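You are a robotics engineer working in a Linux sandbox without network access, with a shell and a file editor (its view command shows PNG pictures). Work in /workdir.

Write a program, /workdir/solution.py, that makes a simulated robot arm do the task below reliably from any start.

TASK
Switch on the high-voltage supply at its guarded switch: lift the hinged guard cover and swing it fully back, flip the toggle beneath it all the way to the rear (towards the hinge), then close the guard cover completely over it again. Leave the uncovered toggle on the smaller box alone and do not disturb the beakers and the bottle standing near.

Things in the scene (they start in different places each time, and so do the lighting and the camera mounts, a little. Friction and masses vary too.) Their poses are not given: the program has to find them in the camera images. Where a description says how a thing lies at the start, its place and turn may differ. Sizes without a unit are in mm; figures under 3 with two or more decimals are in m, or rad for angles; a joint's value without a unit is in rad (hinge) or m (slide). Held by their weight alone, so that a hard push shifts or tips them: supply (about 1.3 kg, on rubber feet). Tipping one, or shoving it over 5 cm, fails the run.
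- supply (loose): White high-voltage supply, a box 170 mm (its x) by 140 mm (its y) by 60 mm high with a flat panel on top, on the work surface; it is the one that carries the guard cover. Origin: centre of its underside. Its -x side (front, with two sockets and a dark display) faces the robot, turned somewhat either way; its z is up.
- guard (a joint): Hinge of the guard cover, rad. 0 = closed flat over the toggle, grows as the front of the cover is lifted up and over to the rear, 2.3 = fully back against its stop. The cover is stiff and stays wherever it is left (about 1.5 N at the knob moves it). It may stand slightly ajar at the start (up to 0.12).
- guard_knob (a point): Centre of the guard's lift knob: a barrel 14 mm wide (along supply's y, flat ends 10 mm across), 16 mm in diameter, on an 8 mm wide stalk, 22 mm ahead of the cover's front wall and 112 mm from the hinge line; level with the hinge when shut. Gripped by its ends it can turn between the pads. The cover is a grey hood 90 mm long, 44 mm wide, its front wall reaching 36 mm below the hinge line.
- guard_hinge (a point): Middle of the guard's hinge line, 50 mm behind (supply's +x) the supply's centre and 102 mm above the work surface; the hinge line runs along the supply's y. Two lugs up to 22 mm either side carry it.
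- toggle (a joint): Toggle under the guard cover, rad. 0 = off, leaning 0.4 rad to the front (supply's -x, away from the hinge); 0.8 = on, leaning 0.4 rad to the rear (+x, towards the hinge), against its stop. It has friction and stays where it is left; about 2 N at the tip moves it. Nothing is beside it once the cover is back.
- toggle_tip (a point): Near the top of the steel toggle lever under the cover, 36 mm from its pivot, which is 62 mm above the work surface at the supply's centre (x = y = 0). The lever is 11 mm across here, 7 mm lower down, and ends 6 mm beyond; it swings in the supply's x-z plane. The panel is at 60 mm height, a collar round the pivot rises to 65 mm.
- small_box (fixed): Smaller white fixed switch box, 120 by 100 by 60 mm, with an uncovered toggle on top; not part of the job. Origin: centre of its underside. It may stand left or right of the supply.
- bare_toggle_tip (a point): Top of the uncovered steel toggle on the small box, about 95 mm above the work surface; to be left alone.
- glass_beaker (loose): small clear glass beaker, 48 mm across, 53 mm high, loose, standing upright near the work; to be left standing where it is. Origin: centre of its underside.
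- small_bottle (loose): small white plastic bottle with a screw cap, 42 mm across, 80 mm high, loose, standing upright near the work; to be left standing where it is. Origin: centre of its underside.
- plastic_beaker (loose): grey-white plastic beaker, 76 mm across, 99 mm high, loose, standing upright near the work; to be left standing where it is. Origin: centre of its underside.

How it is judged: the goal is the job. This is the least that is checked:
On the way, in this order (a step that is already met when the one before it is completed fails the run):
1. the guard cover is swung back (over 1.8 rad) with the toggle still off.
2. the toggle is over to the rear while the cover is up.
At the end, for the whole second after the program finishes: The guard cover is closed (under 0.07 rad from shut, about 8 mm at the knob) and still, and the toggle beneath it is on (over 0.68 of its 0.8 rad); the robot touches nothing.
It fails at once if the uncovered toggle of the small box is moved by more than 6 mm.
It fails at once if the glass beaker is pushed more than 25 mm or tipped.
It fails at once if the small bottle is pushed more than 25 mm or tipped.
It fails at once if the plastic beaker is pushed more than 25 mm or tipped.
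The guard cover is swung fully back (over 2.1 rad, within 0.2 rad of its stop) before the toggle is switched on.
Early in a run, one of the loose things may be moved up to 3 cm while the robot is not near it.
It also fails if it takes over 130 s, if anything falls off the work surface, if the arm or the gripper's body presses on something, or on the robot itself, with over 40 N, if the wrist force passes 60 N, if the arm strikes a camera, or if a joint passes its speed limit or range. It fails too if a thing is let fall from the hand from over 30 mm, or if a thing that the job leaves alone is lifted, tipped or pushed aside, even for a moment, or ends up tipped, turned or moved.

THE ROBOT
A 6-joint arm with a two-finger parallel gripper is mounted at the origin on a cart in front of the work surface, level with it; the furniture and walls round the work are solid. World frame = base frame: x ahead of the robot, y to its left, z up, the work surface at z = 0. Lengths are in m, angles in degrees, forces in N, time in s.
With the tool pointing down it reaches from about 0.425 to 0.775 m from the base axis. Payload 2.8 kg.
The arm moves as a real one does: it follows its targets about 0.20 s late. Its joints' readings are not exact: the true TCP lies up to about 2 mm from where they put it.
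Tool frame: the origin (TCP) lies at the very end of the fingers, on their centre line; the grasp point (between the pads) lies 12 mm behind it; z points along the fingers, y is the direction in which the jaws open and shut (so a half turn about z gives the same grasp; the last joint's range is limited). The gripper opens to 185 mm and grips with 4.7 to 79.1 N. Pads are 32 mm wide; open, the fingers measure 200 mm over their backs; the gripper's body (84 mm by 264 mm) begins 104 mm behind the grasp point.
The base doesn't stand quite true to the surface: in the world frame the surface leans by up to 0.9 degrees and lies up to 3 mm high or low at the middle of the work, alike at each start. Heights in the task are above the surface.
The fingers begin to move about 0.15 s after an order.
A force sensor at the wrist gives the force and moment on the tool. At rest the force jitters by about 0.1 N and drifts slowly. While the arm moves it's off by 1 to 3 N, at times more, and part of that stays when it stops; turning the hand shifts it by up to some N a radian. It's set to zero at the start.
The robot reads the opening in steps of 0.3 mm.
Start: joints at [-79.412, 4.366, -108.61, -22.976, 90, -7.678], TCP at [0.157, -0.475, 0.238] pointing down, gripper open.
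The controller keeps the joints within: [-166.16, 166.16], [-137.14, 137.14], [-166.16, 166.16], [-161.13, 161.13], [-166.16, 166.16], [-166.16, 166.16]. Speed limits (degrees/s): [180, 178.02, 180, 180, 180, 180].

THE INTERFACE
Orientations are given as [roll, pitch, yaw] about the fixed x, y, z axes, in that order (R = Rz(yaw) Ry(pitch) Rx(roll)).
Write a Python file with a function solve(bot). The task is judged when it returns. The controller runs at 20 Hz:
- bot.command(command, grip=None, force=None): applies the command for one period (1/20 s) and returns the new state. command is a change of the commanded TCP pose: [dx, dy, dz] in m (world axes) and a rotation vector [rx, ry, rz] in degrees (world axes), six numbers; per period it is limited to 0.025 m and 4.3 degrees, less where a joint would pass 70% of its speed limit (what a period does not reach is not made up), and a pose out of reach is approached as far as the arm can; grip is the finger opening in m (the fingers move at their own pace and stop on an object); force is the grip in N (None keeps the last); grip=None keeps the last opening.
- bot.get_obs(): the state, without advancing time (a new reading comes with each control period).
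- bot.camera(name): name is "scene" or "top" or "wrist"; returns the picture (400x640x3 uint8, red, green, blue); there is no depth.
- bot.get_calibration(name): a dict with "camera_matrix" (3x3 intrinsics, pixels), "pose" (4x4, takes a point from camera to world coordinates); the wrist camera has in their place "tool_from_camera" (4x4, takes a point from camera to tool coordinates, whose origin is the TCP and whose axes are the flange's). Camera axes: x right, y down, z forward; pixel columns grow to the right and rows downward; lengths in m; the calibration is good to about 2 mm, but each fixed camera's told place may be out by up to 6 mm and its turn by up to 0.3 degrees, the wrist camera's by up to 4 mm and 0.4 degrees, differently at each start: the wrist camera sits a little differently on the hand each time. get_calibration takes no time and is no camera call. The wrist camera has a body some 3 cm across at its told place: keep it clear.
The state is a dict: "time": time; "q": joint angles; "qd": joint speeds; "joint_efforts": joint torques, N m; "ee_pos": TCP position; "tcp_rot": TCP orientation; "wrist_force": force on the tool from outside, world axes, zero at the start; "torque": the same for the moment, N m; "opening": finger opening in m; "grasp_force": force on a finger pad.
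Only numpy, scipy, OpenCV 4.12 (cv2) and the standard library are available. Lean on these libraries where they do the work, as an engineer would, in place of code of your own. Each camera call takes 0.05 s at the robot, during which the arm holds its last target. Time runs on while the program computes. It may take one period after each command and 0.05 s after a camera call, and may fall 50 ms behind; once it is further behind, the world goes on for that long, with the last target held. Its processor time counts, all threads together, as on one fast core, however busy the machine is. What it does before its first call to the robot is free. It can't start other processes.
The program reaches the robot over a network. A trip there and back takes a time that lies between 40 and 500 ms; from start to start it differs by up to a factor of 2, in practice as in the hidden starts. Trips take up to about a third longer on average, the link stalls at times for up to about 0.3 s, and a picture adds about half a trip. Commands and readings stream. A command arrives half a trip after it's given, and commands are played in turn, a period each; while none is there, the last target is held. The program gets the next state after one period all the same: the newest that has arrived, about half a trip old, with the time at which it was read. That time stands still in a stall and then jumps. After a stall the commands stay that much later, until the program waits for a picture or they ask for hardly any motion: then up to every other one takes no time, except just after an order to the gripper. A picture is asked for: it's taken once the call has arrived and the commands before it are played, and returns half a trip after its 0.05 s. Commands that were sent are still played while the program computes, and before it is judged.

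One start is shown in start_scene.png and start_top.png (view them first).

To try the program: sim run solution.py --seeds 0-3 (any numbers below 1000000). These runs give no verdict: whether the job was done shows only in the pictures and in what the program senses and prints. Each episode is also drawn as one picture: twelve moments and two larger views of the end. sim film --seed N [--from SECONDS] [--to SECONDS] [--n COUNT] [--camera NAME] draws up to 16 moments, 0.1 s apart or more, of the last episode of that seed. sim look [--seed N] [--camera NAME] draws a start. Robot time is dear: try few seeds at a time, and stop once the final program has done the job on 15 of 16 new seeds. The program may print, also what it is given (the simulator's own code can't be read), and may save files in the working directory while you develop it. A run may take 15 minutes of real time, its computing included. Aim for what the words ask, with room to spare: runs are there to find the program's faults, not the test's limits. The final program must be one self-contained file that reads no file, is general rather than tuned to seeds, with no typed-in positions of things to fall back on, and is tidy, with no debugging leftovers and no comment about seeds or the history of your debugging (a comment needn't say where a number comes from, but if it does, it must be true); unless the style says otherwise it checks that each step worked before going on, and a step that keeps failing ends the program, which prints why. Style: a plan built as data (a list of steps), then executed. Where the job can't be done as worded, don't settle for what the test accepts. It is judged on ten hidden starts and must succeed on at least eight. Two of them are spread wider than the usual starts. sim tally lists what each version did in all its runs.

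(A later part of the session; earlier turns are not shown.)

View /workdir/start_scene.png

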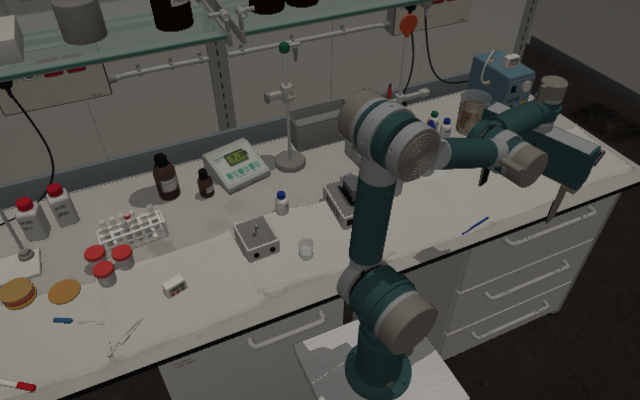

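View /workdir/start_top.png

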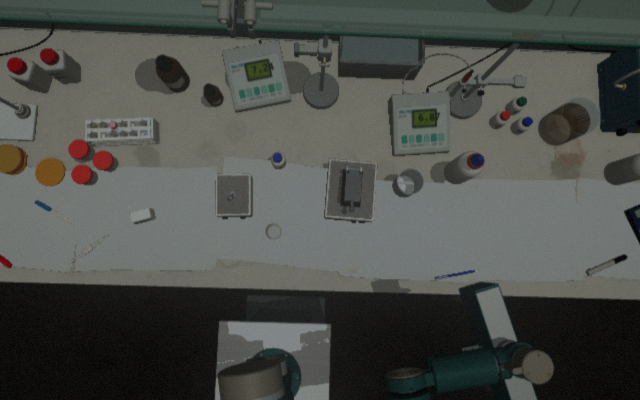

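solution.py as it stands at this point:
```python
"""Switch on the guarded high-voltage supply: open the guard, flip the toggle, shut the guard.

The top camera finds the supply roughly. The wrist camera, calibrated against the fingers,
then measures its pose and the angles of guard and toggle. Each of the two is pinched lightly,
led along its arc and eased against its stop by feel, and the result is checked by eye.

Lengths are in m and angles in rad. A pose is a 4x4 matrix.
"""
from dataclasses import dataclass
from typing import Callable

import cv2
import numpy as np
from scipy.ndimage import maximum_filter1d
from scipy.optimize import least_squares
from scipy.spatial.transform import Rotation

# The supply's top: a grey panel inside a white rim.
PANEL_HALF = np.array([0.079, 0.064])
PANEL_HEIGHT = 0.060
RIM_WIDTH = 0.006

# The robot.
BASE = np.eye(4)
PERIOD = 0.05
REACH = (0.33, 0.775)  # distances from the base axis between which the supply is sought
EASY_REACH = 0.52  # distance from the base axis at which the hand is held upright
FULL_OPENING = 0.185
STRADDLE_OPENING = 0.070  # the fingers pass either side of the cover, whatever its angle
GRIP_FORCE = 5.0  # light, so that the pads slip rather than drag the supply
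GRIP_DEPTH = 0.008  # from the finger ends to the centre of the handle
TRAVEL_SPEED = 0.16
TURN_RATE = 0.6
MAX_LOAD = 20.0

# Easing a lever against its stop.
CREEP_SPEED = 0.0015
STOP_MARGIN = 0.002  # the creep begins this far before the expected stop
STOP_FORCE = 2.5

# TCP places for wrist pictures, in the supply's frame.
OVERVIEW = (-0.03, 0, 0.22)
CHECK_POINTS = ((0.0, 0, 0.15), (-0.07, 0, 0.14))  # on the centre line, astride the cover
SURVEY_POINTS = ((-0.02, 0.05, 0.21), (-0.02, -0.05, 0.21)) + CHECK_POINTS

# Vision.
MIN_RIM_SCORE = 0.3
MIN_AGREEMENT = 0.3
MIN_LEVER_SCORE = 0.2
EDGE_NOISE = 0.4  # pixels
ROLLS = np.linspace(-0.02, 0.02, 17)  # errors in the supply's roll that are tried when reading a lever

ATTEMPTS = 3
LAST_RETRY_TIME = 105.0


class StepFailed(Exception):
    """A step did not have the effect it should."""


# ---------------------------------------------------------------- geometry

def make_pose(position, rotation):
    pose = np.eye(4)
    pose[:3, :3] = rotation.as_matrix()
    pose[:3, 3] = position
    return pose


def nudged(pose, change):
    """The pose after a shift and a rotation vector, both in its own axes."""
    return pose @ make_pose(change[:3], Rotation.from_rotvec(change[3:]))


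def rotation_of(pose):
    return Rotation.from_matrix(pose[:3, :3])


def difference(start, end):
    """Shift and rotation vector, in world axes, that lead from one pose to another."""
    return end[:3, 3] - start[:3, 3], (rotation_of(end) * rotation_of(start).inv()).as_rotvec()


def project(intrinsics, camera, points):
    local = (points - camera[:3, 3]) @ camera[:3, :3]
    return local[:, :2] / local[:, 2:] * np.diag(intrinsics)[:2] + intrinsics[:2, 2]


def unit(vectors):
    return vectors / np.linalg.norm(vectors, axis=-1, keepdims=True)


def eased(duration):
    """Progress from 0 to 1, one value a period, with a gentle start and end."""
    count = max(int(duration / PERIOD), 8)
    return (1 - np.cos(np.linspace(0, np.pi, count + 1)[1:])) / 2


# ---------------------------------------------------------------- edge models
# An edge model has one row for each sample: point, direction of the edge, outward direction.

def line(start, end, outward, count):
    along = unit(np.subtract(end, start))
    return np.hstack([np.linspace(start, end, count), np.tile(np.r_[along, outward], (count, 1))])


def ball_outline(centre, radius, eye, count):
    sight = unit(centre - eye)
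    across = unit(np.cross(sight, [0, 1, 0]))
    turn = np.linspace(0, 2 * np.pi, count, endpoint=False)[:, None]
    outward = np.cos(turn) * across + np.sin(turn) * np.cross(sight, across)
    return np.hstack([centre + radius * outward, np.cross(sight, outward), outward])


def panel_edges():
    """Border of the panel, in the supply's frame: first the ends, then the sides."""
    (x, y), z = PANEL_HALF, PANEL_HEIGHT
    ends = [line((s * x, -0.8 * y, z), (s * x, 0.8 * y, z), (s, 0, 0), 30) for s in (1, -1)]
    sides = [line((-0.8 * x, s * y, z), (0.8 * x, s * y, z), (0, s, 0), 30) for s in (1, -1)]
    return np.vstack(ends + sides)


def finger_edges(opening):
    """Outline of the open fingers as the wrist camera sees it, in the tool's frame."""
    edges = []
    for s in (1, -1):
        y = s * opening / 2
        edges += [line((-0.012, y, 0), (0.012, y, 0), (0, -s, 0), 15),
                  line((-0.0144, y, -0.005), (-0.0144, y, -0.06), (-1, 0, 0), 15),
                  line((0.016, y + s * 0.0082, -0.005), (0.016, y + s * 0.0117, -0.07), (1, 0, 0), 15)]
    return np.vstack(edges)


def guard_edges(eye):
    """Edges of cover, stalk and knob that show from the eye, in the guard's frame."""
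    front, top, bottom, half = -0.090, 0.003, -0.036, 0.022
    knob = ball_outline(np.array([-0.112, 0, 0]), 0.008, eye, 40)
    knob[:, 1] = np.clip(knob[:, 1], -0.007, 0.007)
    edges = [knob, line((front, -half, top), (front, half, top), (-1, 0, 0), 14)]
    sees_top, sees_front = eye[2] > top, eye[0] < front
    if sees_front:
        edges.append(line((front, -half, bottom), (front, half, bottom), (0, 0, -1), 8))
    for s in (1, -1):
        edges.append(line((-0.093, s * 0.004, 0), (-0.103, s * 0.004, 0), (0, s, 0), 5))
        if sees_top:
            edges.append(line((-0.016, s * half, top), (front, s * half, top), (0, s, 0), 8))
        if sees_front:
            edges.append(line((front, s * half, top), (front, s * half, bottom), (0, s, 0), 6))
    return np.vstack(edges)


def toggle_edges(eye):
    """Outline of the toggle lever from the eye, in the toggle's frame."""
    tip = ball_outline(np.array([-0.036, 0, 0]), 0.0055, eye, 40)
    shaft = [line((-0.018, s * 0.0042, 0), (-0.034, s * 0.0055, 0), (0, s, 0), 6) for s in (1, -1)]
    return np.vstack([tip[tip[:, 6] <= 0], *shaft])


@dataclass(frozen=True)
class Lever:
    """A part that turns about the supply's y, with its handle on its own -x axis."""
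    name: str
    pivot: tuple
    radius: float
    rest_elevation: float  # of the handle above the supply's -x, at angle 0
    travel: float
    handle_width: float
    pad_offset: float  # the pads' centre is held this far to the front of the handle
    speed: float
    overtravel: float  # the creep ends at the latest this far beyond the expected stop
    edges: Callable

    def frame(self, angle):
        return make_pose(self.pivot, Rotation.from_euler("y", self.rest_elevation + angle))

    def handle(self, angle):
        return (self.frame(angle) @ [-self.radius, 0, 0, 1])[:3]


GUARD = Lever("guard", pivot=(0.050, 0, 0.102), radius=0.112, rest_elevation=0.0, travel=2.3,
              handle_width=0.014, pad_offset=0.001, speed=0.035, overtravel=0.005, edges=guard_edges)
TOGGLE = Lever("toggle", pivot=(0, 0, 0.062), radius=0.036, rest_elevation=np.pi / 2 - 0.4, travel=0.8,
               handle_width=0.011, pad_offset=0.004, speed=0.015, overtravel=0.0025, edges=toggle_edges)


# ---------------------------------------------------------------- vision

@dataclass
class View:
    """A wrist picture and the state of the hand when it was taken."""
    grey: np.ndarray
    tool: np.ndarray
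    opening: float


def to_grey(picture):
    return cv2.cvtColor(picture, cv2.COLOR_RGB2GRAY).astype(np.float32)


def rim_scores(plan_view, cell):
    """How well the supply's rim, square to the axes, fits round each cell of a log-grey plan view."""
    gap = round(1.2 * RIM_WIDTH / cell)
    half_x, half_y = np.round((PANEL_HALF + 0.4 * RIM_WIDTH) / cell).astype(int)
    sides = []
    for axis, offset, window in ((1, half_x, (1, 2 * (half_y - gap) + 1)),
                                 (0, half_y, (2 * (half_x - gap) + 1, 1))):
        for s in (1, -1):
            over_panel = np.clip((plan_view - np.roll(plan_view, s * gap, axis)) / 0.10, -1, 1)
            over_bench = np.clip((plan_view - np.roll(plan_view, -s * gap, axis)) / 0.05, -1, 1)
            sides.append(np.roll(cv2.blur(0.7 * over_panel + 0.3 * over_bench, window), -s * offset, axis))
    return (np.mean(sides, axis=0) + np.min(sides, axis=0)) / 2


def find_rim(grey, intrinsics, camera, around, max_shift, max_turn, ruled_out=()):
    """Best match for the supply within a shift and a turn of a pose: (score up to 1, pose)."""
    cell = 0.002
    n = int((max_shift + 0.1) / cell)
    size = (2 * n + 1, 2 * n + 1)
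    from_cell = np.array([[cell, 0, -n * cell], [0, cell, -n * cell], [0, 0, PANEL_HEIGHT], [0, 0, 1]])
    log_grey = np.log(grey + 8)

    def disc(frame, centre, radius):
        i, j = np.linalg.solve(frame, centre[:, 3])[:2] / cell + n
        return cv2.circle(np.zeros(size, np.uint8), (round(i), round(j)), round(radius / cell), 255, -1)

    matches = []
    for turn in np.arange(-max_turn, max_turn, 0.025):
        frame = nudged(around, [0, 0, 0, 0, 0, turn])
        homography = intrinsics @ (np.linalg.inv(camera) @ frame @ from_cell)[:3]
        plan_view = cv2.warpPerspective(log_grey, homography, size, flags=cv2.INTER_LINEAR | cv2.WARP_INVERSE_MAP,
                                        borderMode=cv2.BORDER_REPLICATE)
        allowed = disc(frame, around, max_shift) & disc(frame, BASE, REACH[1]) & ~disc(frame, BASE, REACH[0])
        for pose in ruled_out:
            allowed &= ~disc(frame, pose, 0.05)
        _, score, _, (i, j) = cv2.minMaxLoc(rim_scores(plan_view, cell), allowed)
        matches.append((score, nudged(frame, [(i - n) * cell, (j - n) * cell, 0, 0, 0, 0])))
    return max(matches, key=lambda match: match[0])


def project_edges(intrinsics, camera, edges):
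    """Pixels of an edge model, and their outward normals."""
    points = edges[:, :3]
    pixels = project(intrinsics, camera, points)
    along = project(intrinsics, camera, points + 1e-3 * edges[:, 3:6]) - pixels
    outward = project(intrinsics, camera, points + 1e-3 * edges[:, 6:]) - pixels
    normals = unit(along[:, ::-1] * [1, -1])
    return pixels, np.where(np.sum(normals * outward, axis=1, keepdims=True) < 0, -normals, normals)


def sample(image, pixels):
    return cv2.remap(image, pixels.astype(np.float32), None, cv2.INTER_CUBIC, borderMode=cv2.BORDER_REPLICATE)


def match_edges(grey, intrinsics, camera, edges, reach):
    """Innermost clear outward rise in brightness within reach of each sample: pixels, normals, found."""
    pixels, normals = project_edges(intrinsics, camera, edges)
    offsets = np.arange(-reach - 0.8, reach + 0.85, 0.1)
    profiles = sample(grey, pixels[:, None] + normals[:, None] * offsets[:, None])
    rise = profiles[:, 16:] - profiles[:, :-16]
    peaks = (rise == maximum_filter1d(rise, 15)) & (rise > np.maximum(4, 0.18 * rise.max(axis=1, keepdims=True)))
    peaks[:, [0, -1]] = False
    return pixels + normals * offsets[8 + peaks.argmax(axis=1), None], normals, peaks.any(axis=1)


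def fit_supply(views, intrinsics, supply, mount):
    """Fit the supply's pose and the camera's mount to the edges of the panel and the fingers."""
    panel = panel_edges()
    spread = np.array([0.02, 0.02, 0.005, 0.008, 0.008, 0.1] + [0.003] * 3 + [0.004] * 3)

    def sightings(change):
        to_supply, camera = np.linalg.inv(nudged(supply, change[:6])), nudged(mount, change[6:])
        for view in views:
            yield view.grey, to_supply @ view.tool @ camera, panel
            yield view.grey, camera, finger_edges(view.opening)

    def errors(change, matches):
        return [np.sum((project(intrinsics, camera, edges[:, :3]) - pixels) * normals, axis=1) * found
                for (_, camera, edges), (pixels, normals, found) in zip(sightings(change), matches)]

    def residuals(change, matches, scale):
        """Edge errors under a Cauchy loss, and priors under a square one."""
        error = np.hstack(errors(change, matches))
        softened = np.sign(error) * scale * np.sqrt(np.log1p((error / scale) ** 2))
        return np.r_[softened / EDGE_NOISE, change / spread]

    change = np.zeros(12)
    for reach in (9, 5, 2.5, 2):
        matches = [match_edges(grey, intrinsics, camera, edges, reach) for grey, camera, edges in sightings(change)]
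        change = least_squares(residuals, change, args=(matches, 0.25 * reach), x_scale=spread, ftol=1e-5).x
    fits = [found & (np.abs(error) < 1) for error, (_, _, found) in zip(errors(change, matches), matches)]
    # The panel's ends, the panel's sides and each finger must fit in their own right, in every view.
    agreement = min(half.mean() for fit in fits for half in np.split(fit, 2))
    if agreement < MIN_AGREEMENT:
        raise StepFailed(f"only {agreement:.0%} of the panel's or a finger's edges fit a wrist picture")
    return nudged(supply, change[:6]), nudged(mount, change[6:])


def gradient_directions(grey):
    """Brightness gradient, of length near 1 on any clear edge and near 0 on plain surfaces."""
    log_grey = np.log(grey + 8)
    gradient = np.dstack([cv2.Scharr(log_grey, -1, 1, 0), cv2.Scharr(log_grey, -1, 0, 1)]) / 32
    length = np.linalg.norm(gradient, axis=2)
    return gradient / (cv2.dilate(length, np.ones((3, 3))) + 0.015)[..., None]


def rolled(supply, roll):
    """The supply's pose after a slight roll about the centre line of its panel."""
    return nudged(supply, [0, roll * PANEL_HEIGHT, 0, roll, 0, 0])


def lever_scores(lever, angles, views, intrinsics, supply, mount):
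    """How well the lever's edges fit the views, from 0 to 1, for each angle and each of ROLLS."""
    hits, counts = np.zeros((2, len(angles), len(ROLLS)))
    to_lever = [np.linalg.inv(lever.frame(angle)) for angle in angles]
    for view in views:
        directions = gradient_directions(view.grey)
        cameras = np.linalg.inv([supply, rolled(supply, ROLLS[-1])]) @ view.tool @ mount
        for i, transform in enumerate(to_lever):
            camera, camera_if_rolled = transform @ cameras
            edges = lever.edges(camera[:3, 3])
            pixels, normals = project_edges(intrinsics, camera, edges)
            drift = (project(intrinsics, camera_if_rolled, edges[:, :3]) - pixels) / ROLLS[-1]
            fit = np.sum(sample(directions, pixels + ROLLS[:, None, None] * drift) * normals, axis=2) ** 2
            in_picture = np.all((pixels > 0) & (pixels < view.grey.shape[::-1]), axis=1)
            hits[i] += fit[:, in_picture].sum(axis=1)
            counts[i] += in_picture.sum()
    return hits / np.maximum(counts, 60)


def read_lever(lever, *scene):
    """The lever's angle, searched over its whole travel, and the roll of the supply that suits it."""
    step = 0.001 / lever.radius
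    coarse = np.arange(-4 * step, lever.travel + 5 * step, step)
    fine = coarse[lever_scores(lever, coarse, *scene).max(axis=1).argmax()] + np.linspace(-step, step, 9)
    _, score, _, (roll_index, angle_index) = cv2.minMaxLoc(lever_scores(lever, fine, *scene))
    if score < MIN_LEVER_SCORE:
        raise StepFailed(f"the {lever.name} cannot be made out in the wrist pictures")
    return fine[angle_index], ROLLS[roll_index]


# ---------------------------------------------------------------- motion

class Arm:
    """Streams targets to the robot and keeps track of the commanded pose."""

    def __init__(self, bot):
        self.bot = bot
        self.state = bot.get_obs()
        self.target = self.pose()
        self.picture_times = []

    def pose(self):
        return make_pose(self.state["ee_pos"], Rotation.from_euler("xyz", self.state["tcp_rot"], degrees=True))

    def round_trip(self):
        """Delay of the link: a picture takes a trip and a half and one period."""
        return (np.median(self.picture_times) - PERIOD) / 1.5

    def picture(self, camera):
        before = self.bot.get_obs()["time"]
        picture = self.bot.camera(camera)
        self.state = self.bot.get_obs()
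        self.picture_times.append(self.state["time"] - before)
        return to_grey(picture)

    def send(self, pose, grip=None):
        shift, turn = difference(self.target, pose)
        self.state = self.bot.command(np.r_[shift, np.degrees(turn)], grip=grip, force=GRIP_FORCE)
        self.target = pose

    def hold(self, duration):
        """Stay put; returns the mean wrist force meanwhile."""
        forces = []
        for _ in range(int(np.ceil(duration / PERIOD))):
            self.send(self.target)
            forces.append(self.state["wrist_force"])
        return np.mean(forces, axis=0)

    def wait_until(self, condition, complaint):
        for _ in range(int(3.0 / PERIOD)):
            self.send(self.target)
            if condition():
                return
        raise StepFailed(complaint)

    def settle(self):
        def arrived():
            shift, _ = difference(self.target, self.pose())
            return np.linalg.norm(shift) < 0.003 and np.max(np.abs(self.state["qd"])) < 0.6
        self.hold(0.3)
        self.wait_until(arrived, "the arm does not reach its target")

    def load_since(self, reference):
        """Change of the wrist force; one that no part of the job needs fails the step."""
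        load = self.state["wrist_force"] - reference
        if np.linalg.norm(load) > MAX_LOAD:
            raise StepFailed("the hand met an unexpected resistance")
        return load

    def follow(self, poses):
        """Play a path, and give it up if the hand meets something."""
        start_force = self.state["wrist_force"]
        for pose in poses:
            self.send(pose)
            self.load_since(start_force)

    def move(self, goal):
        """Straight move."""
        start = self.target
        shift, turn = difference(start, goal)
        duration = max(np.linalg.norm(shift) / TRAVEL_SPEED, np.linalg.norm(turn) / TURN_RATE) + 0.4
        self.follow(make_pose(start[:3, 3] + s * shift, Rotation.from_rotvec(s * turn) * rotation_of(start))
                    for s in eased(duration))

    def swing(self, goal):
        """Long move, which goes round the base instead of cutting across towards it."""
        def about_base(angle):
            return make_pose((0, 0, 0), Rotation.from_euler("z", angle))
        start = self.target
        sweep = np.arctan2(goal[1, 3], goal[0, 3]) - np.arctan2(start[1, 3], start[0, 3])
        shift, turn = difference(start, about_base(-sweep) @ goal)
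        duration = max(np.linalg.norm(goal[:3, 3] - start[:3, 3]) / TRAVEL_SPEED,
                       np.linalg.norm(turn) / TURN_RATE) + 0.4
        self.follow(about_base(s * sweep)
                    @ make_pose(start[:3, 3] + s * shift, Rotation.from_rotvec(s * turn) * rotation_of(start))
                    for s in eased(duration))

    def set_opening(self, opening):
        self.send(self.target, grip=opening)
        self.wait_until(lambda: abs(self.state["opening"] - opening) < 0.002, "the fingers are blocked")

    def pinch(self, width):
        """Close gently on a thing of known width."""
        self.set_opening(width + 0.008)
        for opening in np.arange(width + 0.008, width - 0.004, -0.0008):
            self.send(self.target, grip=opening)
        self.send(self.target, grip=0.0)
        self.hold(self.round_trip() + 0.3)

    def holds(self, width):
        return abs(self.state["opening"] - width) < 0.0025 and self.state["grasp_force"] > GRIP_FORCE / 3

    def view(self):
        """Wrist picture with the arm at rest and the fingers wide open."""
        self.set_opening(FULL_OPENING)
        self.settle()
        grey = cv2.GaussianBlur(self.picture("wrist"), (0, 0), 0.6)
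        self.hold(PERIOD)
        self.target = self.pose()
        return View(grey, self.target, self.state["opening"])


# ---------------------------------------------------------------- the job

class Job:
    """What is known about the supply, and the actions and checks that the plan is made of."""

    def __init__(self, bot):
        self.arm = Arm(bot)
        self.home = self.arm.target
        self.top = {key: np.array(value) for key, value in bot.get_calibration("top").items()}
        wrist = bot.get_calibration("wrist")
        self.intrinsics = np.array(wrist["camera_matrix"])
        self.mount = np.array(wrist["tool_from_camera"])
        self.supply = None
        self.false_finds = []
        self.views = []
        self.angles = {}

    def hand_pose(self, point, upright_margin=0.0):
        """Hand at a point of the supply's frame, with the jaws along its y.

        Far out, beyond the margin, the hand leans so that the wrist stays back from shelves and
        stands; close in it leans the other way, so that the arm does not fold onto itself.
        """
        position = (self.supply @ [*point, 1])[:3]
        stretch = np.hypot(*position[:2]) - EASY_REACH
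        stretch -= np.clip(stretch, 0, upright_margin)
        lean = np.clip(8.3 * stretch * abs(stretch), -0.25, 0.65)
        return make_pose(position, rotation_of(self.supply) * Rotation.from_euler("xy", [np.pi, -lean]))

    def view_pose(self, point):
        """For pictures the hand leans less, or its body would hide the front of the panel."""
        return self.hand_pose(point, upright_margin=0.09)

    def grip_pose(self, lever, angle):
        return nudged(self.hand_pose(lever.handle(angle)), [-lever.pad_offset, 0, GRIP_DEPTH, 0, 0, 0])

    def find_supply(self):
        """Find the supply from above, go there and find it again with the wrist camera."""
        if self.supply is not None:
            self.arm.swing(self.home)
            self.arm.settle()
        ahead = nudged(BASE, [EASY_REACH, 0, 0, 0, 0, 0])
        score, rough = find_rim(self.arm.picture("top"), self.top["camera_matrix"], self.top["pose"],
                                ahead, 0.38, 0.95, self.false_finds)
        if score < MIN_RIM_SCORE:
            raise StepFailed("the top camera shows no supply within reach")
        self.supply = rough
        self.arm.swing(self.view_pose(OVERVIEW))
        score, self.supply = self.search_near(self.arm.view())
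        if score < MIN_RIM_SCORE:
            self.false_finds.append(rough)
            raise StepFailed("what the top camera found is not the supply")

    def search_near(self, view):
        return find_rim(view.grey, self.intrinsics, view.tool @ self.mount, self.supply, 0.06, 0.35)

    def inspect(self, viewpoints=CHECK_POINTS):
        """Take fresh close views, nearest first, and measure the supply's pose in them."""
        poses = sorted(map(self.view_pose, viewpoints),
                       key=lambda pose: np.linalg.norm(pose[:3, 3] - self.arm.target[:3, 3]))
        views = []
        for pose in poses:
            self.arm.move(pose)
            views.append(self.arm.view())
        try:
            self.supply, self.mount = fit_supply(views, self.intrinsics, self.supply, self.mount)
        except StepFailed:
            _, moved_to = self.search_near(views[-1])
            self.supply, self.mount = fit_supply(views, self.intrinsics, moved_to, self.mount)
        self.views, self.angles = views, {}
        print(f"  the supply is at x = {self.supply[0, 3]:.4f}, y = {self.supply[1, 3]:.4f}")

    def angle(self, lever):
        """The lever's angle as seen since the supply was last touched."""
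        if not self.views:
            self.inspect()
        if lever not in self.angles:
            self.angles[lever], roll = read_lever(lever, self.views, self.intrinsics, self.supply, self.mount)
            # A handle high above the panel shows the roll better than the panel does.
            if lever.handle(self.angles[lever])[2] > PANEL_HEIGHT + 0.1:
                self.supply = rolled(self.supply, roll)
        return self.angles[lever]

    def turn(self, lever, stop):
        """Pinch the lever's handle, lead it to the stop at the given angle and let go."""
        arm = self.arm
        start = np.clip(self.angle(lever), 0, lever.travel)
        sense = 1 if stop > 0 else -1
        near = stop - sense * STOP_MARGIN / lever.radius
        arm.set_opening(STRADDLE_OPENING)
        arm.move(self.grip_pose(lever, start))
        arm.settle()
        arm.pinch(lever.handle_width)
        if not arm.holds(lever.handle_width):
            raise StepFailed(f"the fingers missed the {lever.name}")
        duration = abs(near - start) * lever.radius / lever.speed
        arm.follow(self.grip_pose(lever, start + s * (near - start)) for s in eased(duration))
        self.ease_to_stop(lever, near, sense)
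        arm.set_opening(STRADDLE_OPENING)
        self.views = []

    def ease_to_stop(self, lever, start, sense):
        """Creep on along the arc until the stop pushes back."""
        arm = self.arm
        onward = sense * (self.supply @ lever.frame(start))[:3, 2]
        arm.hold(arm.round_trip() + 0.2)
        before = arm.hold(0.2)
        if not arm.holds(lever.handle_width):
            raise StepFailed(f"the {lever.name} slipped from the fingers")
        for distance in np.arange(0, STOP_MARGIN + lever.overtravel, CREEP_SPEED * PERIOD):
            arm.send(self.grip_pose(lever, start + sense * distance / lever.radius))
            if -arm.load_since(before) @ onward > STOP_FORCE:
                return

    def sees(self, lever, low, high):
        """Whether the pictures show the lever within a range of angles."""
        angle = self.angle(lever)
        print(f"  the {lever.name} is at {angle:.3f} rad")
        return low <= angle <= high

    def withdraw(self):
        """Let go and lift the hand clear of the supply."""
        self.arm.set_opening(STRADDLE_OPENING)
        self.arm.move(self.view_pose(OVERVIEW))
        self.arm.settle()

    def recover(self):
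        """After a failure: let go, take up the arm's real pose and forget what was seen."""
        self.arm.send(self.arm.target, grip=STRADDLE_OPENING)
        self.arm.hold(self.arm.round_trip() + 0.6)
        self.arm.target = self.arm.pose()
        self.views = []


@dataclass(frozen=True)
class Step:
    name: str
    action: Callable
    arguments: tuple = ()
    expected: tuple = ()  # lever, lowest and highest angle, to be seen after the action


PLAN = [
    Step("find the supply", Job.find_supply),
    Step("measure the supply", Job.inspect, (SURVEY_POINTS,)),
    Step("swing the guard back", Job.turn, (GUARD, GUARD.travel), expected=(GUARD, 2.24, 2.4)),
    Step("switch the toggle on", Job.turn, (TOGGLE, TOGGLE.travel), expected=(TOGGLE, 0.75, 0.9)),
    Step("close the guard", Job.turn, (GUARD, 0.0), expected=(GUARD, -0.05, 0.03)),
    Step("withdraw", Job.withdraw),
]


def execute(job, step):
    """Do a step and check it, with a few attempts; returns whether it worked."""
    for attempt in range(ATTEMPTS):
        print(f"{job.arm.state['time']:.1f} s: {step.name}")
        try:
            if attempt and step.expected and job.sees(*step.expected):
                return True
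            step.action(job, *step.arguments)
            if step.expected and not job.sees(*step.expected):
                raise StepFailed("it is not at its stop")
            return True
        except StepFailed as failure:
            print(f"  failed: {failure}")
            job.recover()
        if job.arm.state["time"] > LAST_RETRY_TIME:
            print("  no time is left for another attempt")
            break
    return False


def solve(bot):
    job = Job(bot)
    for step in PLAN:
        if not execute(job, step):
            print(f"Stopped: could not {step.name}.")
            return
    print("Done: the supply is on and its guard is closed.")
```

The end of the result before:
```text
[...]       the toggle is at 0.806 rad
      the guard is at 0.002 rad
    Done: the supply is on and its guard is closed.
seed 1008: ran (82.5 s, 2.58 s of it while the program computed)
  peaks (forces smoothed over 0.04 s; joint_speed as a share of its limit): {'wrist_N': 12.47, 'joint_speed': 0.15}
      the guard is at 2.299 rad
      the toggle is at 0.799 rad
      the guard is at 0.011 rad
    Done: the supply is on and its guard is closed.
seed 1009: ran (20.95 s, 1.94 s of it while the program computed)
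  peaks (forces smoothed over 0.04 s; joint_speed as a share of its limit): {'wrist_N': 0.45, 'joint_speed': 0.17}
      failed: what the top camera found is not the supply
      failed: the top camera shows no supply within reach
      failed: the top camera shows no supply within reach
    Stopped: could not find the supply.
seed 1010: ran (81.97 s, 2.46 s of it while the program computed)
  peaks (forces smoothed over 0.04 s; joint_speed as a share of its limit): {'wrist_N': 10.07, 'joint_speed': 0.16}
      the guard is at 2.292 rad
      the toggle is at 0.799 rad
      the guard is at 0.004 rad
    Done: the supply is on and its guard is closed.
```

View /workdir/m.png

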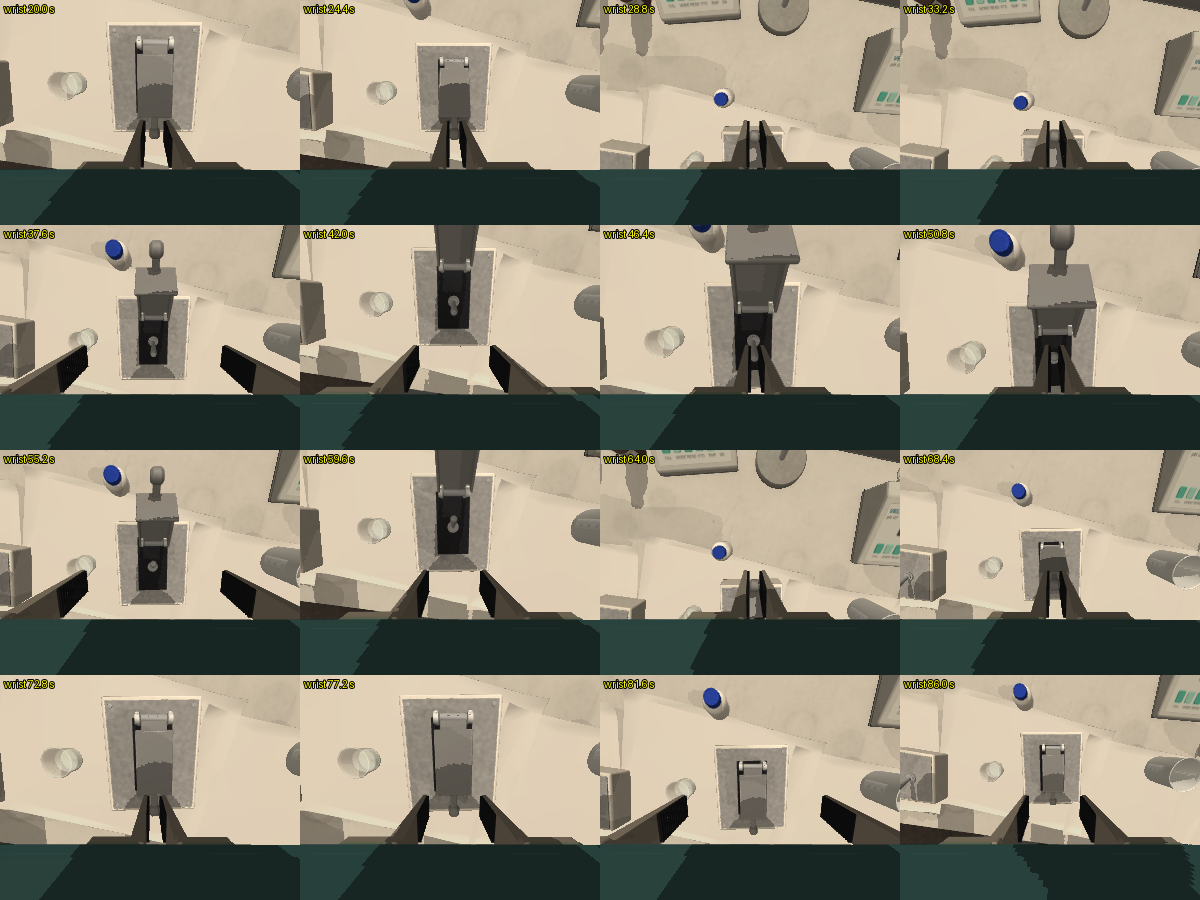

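```bash
cd /workdir; (cat solution.py; echo 'PLAN=PLAN[:2]; MIN_RIM_SCORE=0.0; ATTEMPTS=1'; cat rec.py) > dev.py; sim run dev.py --seeds 1009; f=$(ls -t d/r*.pkl | head -1); python3 -c "
import pickle,cv2,numpy as np
c=[i[...,::-1] for n,i in pickle.load(open('$f','rb'))['pics']]
cv2.imwrite('m.png',np.vstack([np.hstack([cv2.resize(i[40:320,150:470],None,fx=2,fy=2,interpolation=cv2.INTER_CUBIC) for i in c[k:k+3]]) for k in (0,3)]))"
```

View /workdir/m.png

```text
seed 1009: ran (17.92 s, 0.96 s of it while the program computed)
  peaks (forces smoothed over 0.04 s; joint_speed as a share of its limit): {'wrist_N': 1.04, 'joint_speed': 0.17}
  printed:
    0.0 s: find the supply
    7.4 s: measure the supply
        fit [481.6 231.9  61.6] [0.38 0.2  9.22] [  75.4   -4.1 -209.4]
      the supply is at x = 0.4814, y = 0.2323
    Done: the supply is on and its guard is closed.
        d/r38751.pkl rim [0.73, 0.29] trip None
seed 1009 drawn, picture: /workdir/pics/film_22_1009.png
1 run
```

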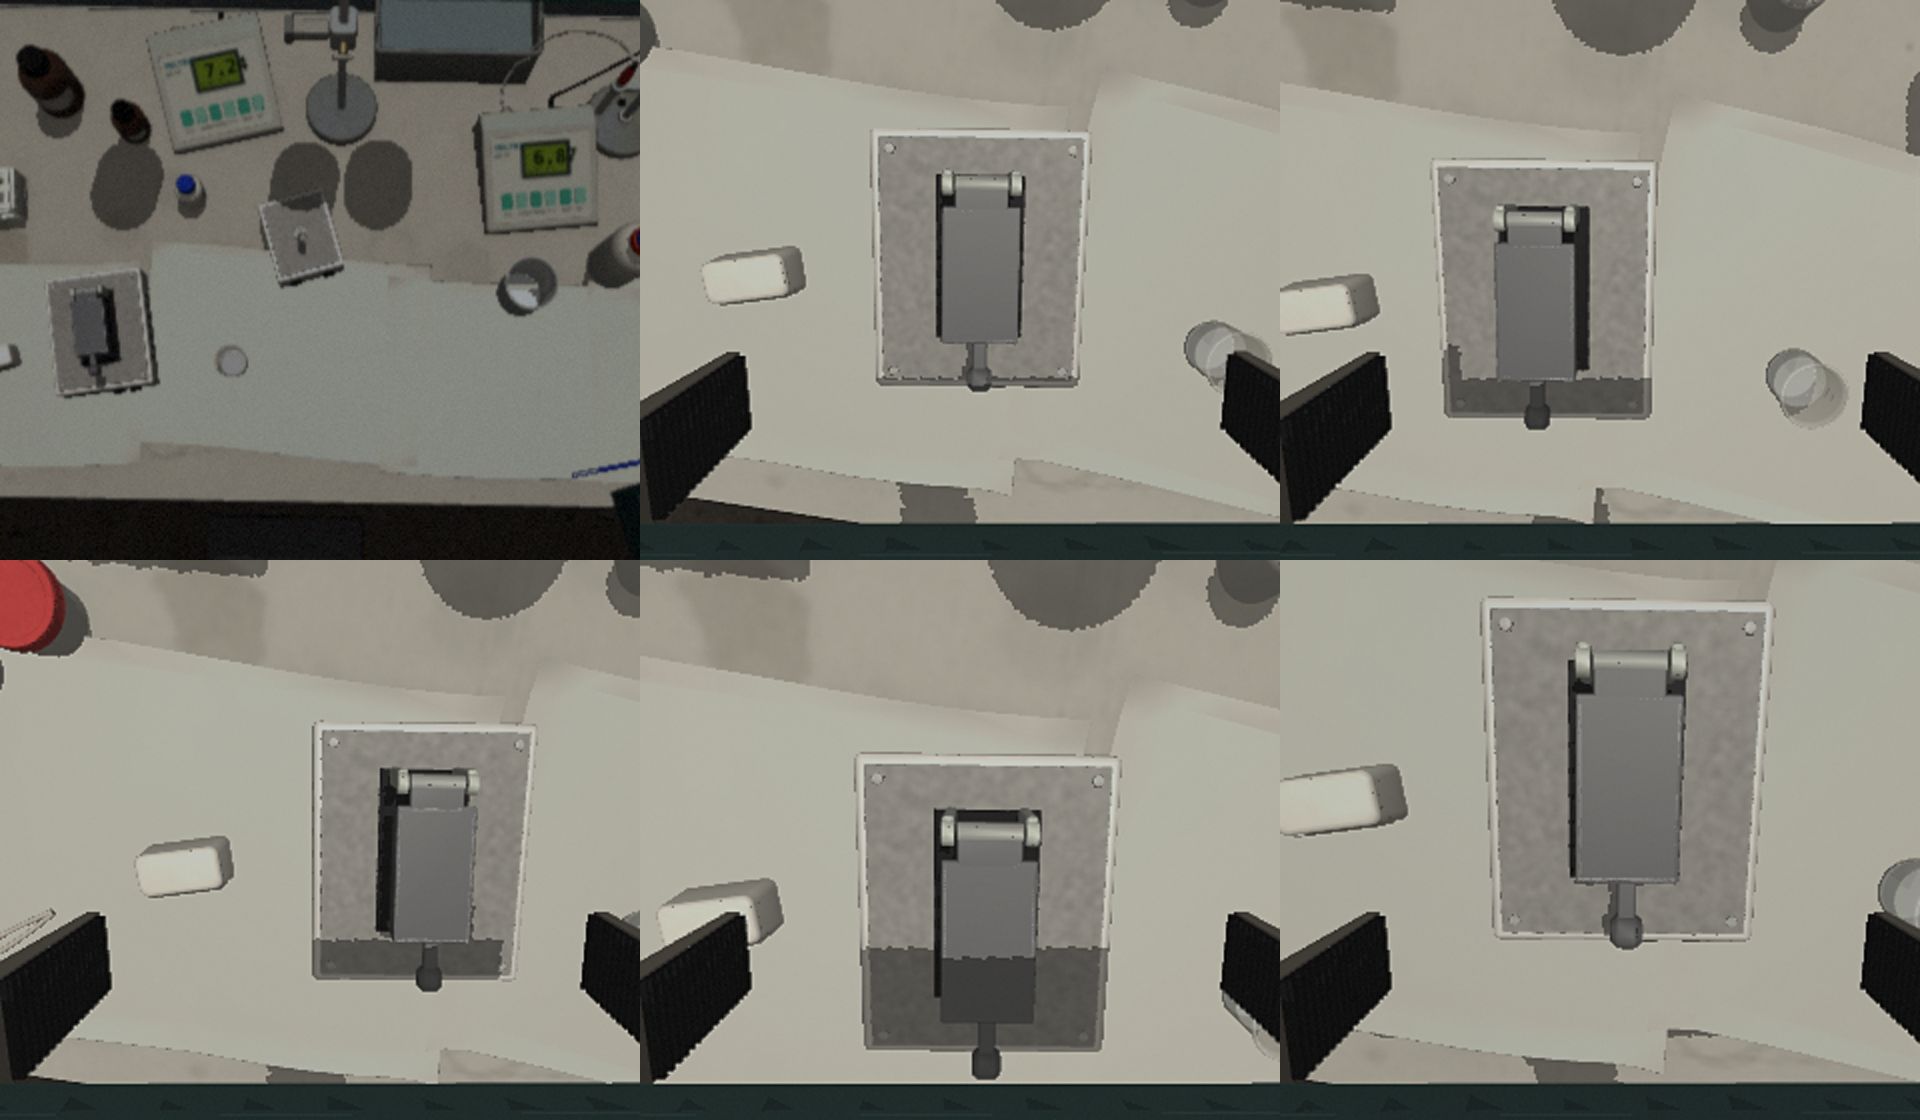

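```bash
cd /workdir; python3 - <<'E'
s=open('solution.py').read()
def rep(a,b):
    global s
    assert s.count(a)==1,a
    s=s.replace(a,b)
def between(a,b,new):
    global s
    i=s.index(a);j=s.index(b,i);s=s[:i]+new+s[j:]
between("# TCP places for wrist","CHECK_POINTS =",'''# TCP places for wrist pictures, in the supply's frame. The hand's shadow can spoil any one
# picture, so there are spare overviews, and all places shift a little after each failure.
OVERVIEWS = ((-0.03, 0, 0.22), (-0.055, 0.02, 0.22), (-0.08, -0.02, 0.22))
VIEW_SHIFTS = ((0, 0, 0), (-0.010, 0.003, 0.005), (0.008, -0.003, 0.015))
''')
s=s.replace('(OVERVIEW)','(OVERVIEWS[0])')
rep('MIN_RIM_SCORE = 0.3\n','MIN_RIM_SCORE = 0.3\nSURE_RIM_SCORE = 0.45\n')
rep('        self.false_finds = []\n','        self.false_finds = []\n        self.failures = 0\n')
rep('        return self.hand_pose(point, upright_margin=0.09)','        shift = VIEW_SHIFTS[self.failures % len(VIEW_SHIFTS)]\n        return self.hand_pose(np.add(point, shift), upright_margin=0.09)')
rep('''        score, self.supply = self.search_near(self.arm.view())
''','''        views = [self.arm.view()]
        score, found = self.search_near(views)
        for point in OVERVIEWS[1:]:
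            if score < SURE_RIM_SCORE:
                self.arm.move(self.view_pose(point))
                views.append(self.arm.view())
                score, found = self.search_near(views)
''')
between('\n    def search_near','    def inspect','''        self.supply = found

    def search_near(self, views):
        """Best match for the supply in any of the views, near where it was last seen."""
        return max((find_rim(view.grey, self.intrinsics, view.tool @ self.mount, self.supply, 0.06, 0.35)
                    for view in views), key=lambda match: match[0])

''')
rep('''            _, moved_to = self.search_near(views[-1])
''','''            score, moved_to = self.search_near(views)
            if score < SURE_RIM_SCORE:
                raise
''')
rep('''        self.arm.target = self.arm.pose()
        self.views = []
''','''        self.arm.target = self.arm.pose()
        self.views = []
        self.failures += 1
''')
open('solution.py','w').write(s)
E
sed -n '/def find_supply/,/def angle/p' solution.py
(cat solution.py; cat <<'E'

_f=fit_supply; _r=find_rim; _n=[0]
def fit_supply(*a):
    _n[0]+=1
    if _n[0] in (2,3): raise StepFailed("injected")
    return _f(*a)
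def find_rim(*a):
    s,p=_r(*a); print('   rim %.2f'%s)
    return (s,nudged(p,[0.025,0.018,0,0,0,0.08])) if a[4]>0.3 else (s,p)
E
) > dev.py; sim run dev.py --seeds 1009; sim run solution.py --seeds 1009
```

```text
    def find_supply(self):
        """Find the supply from above, go there and find it again with the wrist camera."""
        if self.supply is not None:
            self.arm.swing(self.home)
            self.arm.settle()
        ahead = nudged(BASE, [EASY_REACH, 0, 0, 0, 0, 0])
        score, rough = find_rim(self.arm.picture("top"), self.top["camera_matrix"], self.top["pose"],
                                ahead, 0.38, 0.95, self.false_finds)
        if score < MIN_RIM_SCORE:
            raise StepFailed("the top camera shows no supply within reach")
        self.supply = rough
        self.arm.swing(self.view_pose(OVERVIEWS[0]))
        views = [self.arm.view()]
        score, found = self.search_near(views)
        for point in OVERVIEWS[1:]:
            if score < SURE_RIM_SCORE:
                self.arm.move(self.view_pose(point))
                views.append(self.arm.view())
                score, found = self.search_near(views)
        if score < MIN_RIM_SCORE:
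            self.false_finds.append(rough)
            raise StepFailed("what the top camera found is not the supply")
        self.supply = found

    def search_near(self, views):
        """Best match for the supply in any of the views, near where it was last seen."""
        return max((find_rim(view.grey, self.intrinsics, view.tool @ self.mount, self.supply, 0.06, 0.35)
                    for view in views), key=lambda match: match[0])

    def inspect(self, viewpoints=CHECK_POINTS):
        """Take fresh close views, nearest first, and measure the supply's pose in them."""
        poses = sorted(map(self.view_pose, viewpoints),
                       key=lambda pose: np.linalg.norm(pose[:3, 3] - self.arm.target[:3, 3]))
        views = []
        for pose in poses:
            self.arm.move(pose)
            views.append(self.arm.view())
        try:
            self.supply, self.mount = fit_supply(views, self.intrinsics, self.supply, self.mount)
        except StepFailed:
            score, moved_to = self.search_near(views)
            if score < SURE_RIM_SCORE:
                raise
            self.supply, self.mount = fit_supply(views, self.intrinsics, moved_to, self.mount)
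        self.views, self.angles = views, {}
        print(f"  the supply is at x = {self.supply[0, 3]:.4f}, y = {self.supply[1, 3]:.4f}")

    def angle(self, lever):
seed 1009: ran (91.48 s, 2.52 s of it while the program computed)
  peaks (forces smoothed over 0.04 s; joint_speed as a share of its limit): {'wrist_N': 10.43, 'joint_speed': 0.16}
  printed:
    0.0 s: find the supply
       rim 0.73
       rim 0.52
    7.7 s: measure the supply
      the supply is at x = 0.4812, y = 0.2325
    16.6 s: swing the guard back
       rim 0.45
       rim 0.49
      failed: injected
    41.4 s: swing the guard back
      the supply is at x = 0.4801, y = 0.2323
      the guard is at 2.301 rad
    46.2 s: switch the toggle on
      the supply is at x = 0.4817, y = 0.2332
      the toggle is at 0.806 rad
    63.1 s: close the guard
      the supply is at x = 0.4816, y = 0.2328
      the guard is at 0.002 rad
    86.7 s: withdraw
    Done: the supply is on and its guard is closed.
seed 1009 drawn, picture: /workdir/pics/film_23_1009.png
1 run
seed 1009: ran (86.62 s, 2.5 s of it while the program computed)
  peaks (forces smoothed over 0.04 s; joint_speed as a share of its limit): {'wrist_N': 10.94, 'joint_speed': 0.17}
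  printed:
    0.0 s: find the supply
    9.2 s: measure the supply
      the supply is at x = 0.4812, y = 0.2323
    18.2 s: swing the guard back
      the supply is at x = 0.4804, y = 0.2330
      the guard is at 2.295 rad
    42.3 s: switch the toggle on
      the supply is at x = 0.4804, y = 0.2331
      the toggle is at 0.799 rad
    58.1 s: close the guard
      the supply is at x = 0.4803, y = 0.2330
      the guard is at 0.004 rad
    81.8 s: withdraw
    Done: the supply is on and its guard is closed.
seed 1009 drawn, picture: /workdir/pics/film_24_1009.png
1 run
```

```bash
cd /workdir; sim run solution.py --seeds 2000-2007 > c1.txt; grep -E 'ran|peaks|guard is at|toggle is at|fail|Stop|Done|Error' c1.txt | sed 's/(forces.*limit)//'
```

```text
seed 2000: ran (81.45 s, 2.48 s of it while the program computed)
  peaks : {'wrist_N': 12.21, 'joint_speed': 0.16}
      the guard is at 2.283 rad
      the toggle is at 0.778 rad
      the guard is at 0.007 rad
    Done: the supply is on and its guard is closed.
seed 2001: ran (83.8 s, 2.41 s of it while the program computed)
  peaks : {'wrist_N': 12.53, 'joint_speed': 0.16}
      the guard is at 2.286 rad
      the toggle is at 0.799 rad
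      the guard is at 0.004 rad
    Done: the supply is on and its guard is closed.
seed 2002: ran (83.17 s, 2.47 s of it while the program computed)
  peaks : {'wrist_N': 11.49, 'joint_speed': 0.28}
      the guard is at 2.304 rad
      the toggle is at 0.799 rad
      the guard is at -0.004 rad
    Done: the supply is on and its guard is closed.
seed 2003: ran (85.48 s, 2.5 s of it while the program computed)
  peaks : {'wrist_N': 12.51, 'joint_speed': 0.15}
      the guard is at 2.299 rad
      the toggle is at 0.812 rad
      the guard is at -0.004 rad
    Done: the supply is on and its guard is closed.
seed 2004: ran (93.62 s, 2.45 s of it while the program computed)
  peaks : {'wrist_N': 12.58, 'joint_speed': 0.25}
      the guard is at 2.301 rad
      the toggle is at 0.806 rad
      the guard is at 0.007 rad
    Done: the supply is on and its guard is closed.
seed 2005: ran (85.84 s, 2.57 s of it while the program computed)
  peaks : {'wrist_N': 10.59, 'joint_speed': 0.19}
      the guard is at 2.299 rad
      the toggle is at 0.812 rad
      the guard is at 0.000 rad
    Done: the supply is on and its guard is closed.
seed 2006: ran (82.97 s, 2.42 s of it while the program computed)
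  peaks : {'wrist_N': 10.91, 'joint_speed': 0.24}
      the guard is at 2.295 rad
      the toggle is at 0.799 rad
      the guard is at 0.007 rad
    Done: the supply is on and its guard is closed.
seed 2007: ran (84.26 s, 2.51 s of it while the program computed)
  peaks : {'wrist_N': 12.28, 'joint_speed': 0.15}
      the guard is at 2.286 rad
      the toggle is at 0.792 rad
      the guard is at 0.002 rad
    Done: the supply is on and its guard is closed.
```

```bash
cd /workdir; sim run solution.py --seeds 2008-2015 > c2.txt; grep -E 'ran|peaks|guard is at|toggle is at|fail|Stop|Done|Error' c2.txt | sed 's/(forces.*limit)//'; sim tally; python3 - <<'E'
import re,numpy as np,cv2
t=open('c1.txt').read()+open('c2.txt').read()
d=[]
for b in re.split(r'seed \d+: ran',t)[1:]:
    p=np.array(re.findall(r'x = (\S+), y = (\S+)',b),float); d.append(np.linalg.norm(p-p[0],axis=1).max()*1e3 if len(p) else -1)
print('supply shift mm',np.round(d,1))
ims=[cv2.resize(cv2.imread(f)[675:,:600],None,fx=.7,fy=.7,interpolation=cv2.INTER_AREA) for f in re.findall(r'picture: (\S+)',t)]
cv2.imwrite('m.png',np.vstack([np.hstack(ims[i:i+4]) for i in range(0,16,4)]))
E
```

View /workdir/m.png

```text
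seed 2008: ran (87.6 s, 2.4 s of it while the program computed)
  peaks : {'wrist_N': 11.62, 'joint_speed': 0.16}
      the guard is at 2.290 rad
      the toggle is at 0.806 rad
      the guard is at -0.004 rad
    Done: the supply is on and its guard is closed.
seed 2009: ran (79.76 s, 2.48 s of it while the program computed)
  peaks : {'wrist_N': 9.97, 'joint_speed': 0.19}
      the guard is at 2.297 rad
      the toggle is at 0.806 rad
      the guard is at 0.002 rad
    Done: the supply is on and its guard is closed.
seed 2010: ran (83.13 s, 2.44 s of it while the program computed)
  peaks : {'wrist_N': 11.3, 'joint_speed': 0.18}
      the guard is at 2.299 rad
      the toggle is at 0.785 rad
      the guard is at 0.007 rad
    Done: the supply is on and its guard is closed.
seed 2011: ran (85.21 s, 2.48 s of it while the program computed)
  peaks : {'wrist_N': 10.39, 'joint_speed': 0.15}
      the guard is at 2.310 rad
      the toggle is at 0.812 rad
      the guard is at 0.007 rad
    Done: the supply is on and its guard is closed.
seed 2012: ran (80.09 s, 2.61 s of it while the program computed)
  peaks : {'wrist_N': 10.7, 'joint_speed': 0.16}
      the guard is at 2.299 rad
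      the toggle is at 0.799 rad
      the guard is at 0.004 rad
    Done: the supply is on and its guard is closed.
seed 2013: ran (78.96 s, 2.49 s of it while the program computed)
  peaks : {'wrist_N': 11.09, 'joint_speed': 0.14}
      the guard is at 2.310 rad
      the toggle is at 0.806 rad
      the guard is at -0.002 rad
    Done: the supply is on and its guard is closed.
seed 2014: ran (84.98 s, 2.52 s of it while the program computed)
  peaks : {'wrist_N': 10.72, 'joint_speed': 0.16}
      the guard is at 2.306 rad
      the toggle is at 0.792 rad
      the guard is at 0.009 rad
    Done: the supply is on and its guard is closed.
seed 2015: ran (85.0 s, 2.53 s of it while the program computed)
  peaks : {'wrist_N': 13.24, 'joint_speed': 0.15}
      the guard is at 2.292 rad
      the toggle is at 0.806 rad
      the guard is at 0.000 rad
    Done: the supply is on and its guard is closed.
version 1, probe.py: 1 runs, on seeds 0; peak wrist force 0 N, highest fall 0 mm, largest shift of a thing to be left alone 0 mm
version 2, probe.py: 2 runs, on seeds 0-1; peak wrist force 2 N, highest fall 0 mm, largest shift of a thing to be left alone 0 mm
version 3, dev.py: 1 runs, on seeds 0; peak wrist force 12 N, highest fall 0 mm, largest shift of a thing to be left alone 0 mm
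version 4, dev.py: 2 runs, on seeds 23,33; peak wrist force 13 N, highest fall 0 mm, largest shift of a thing to be left alone 0 mm
version 5, dev.py: 4 runs, on seeds 11,59,64,73; peak wrist force 14 N, highest fall 0 mm, largest shift of a thing to be left alone 0 mm
version 6, solution.py: 11 runs, on seeds 1000-1010; peak wrist force 12 N, highest fall 0 mm, largest shift of a thing to be left alone 0 mm
version 7, dev.py: 1 runs, on seeds 1009; peak wrist force 1 N, highest fall 0 mm, largest shift of a thing to be left alone 0 mm
version 8, dev.py: 1 runs, on seeds 1009; peak wrist force 10 N, highest fall 0 mm, largest shift of a thing to be left alone 0 mm
version 9, solution.py as it stands: 17 runs, on seeds 1009,2000-2015; peak wrist force 13 N, highest fall 0 mm, largest shift of a thing to be left alone 0 mm
supply shift mm [1.1 1.8 2.7 0.6 2.  2.4 1.2 1.1 1.4 2.1 0.7 0.9 2.8 0.5 2.  0.9]
```

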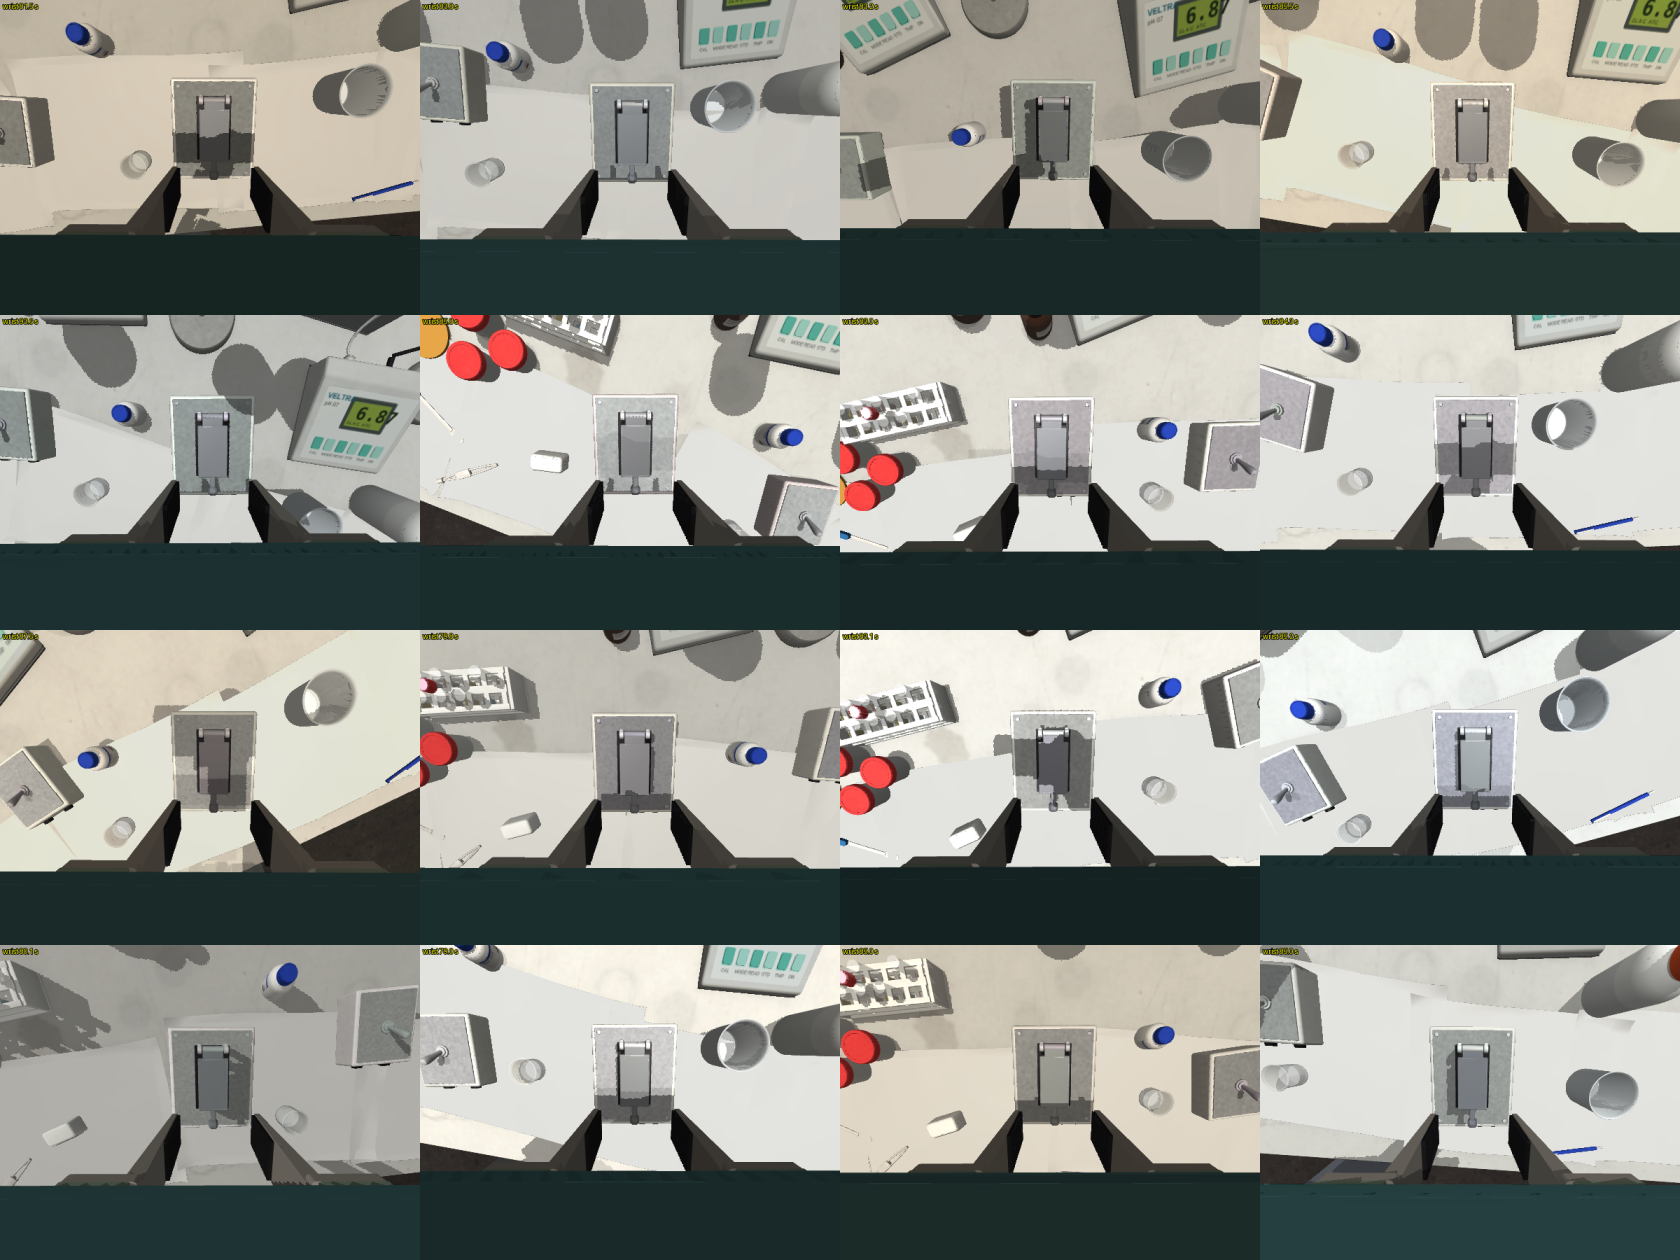

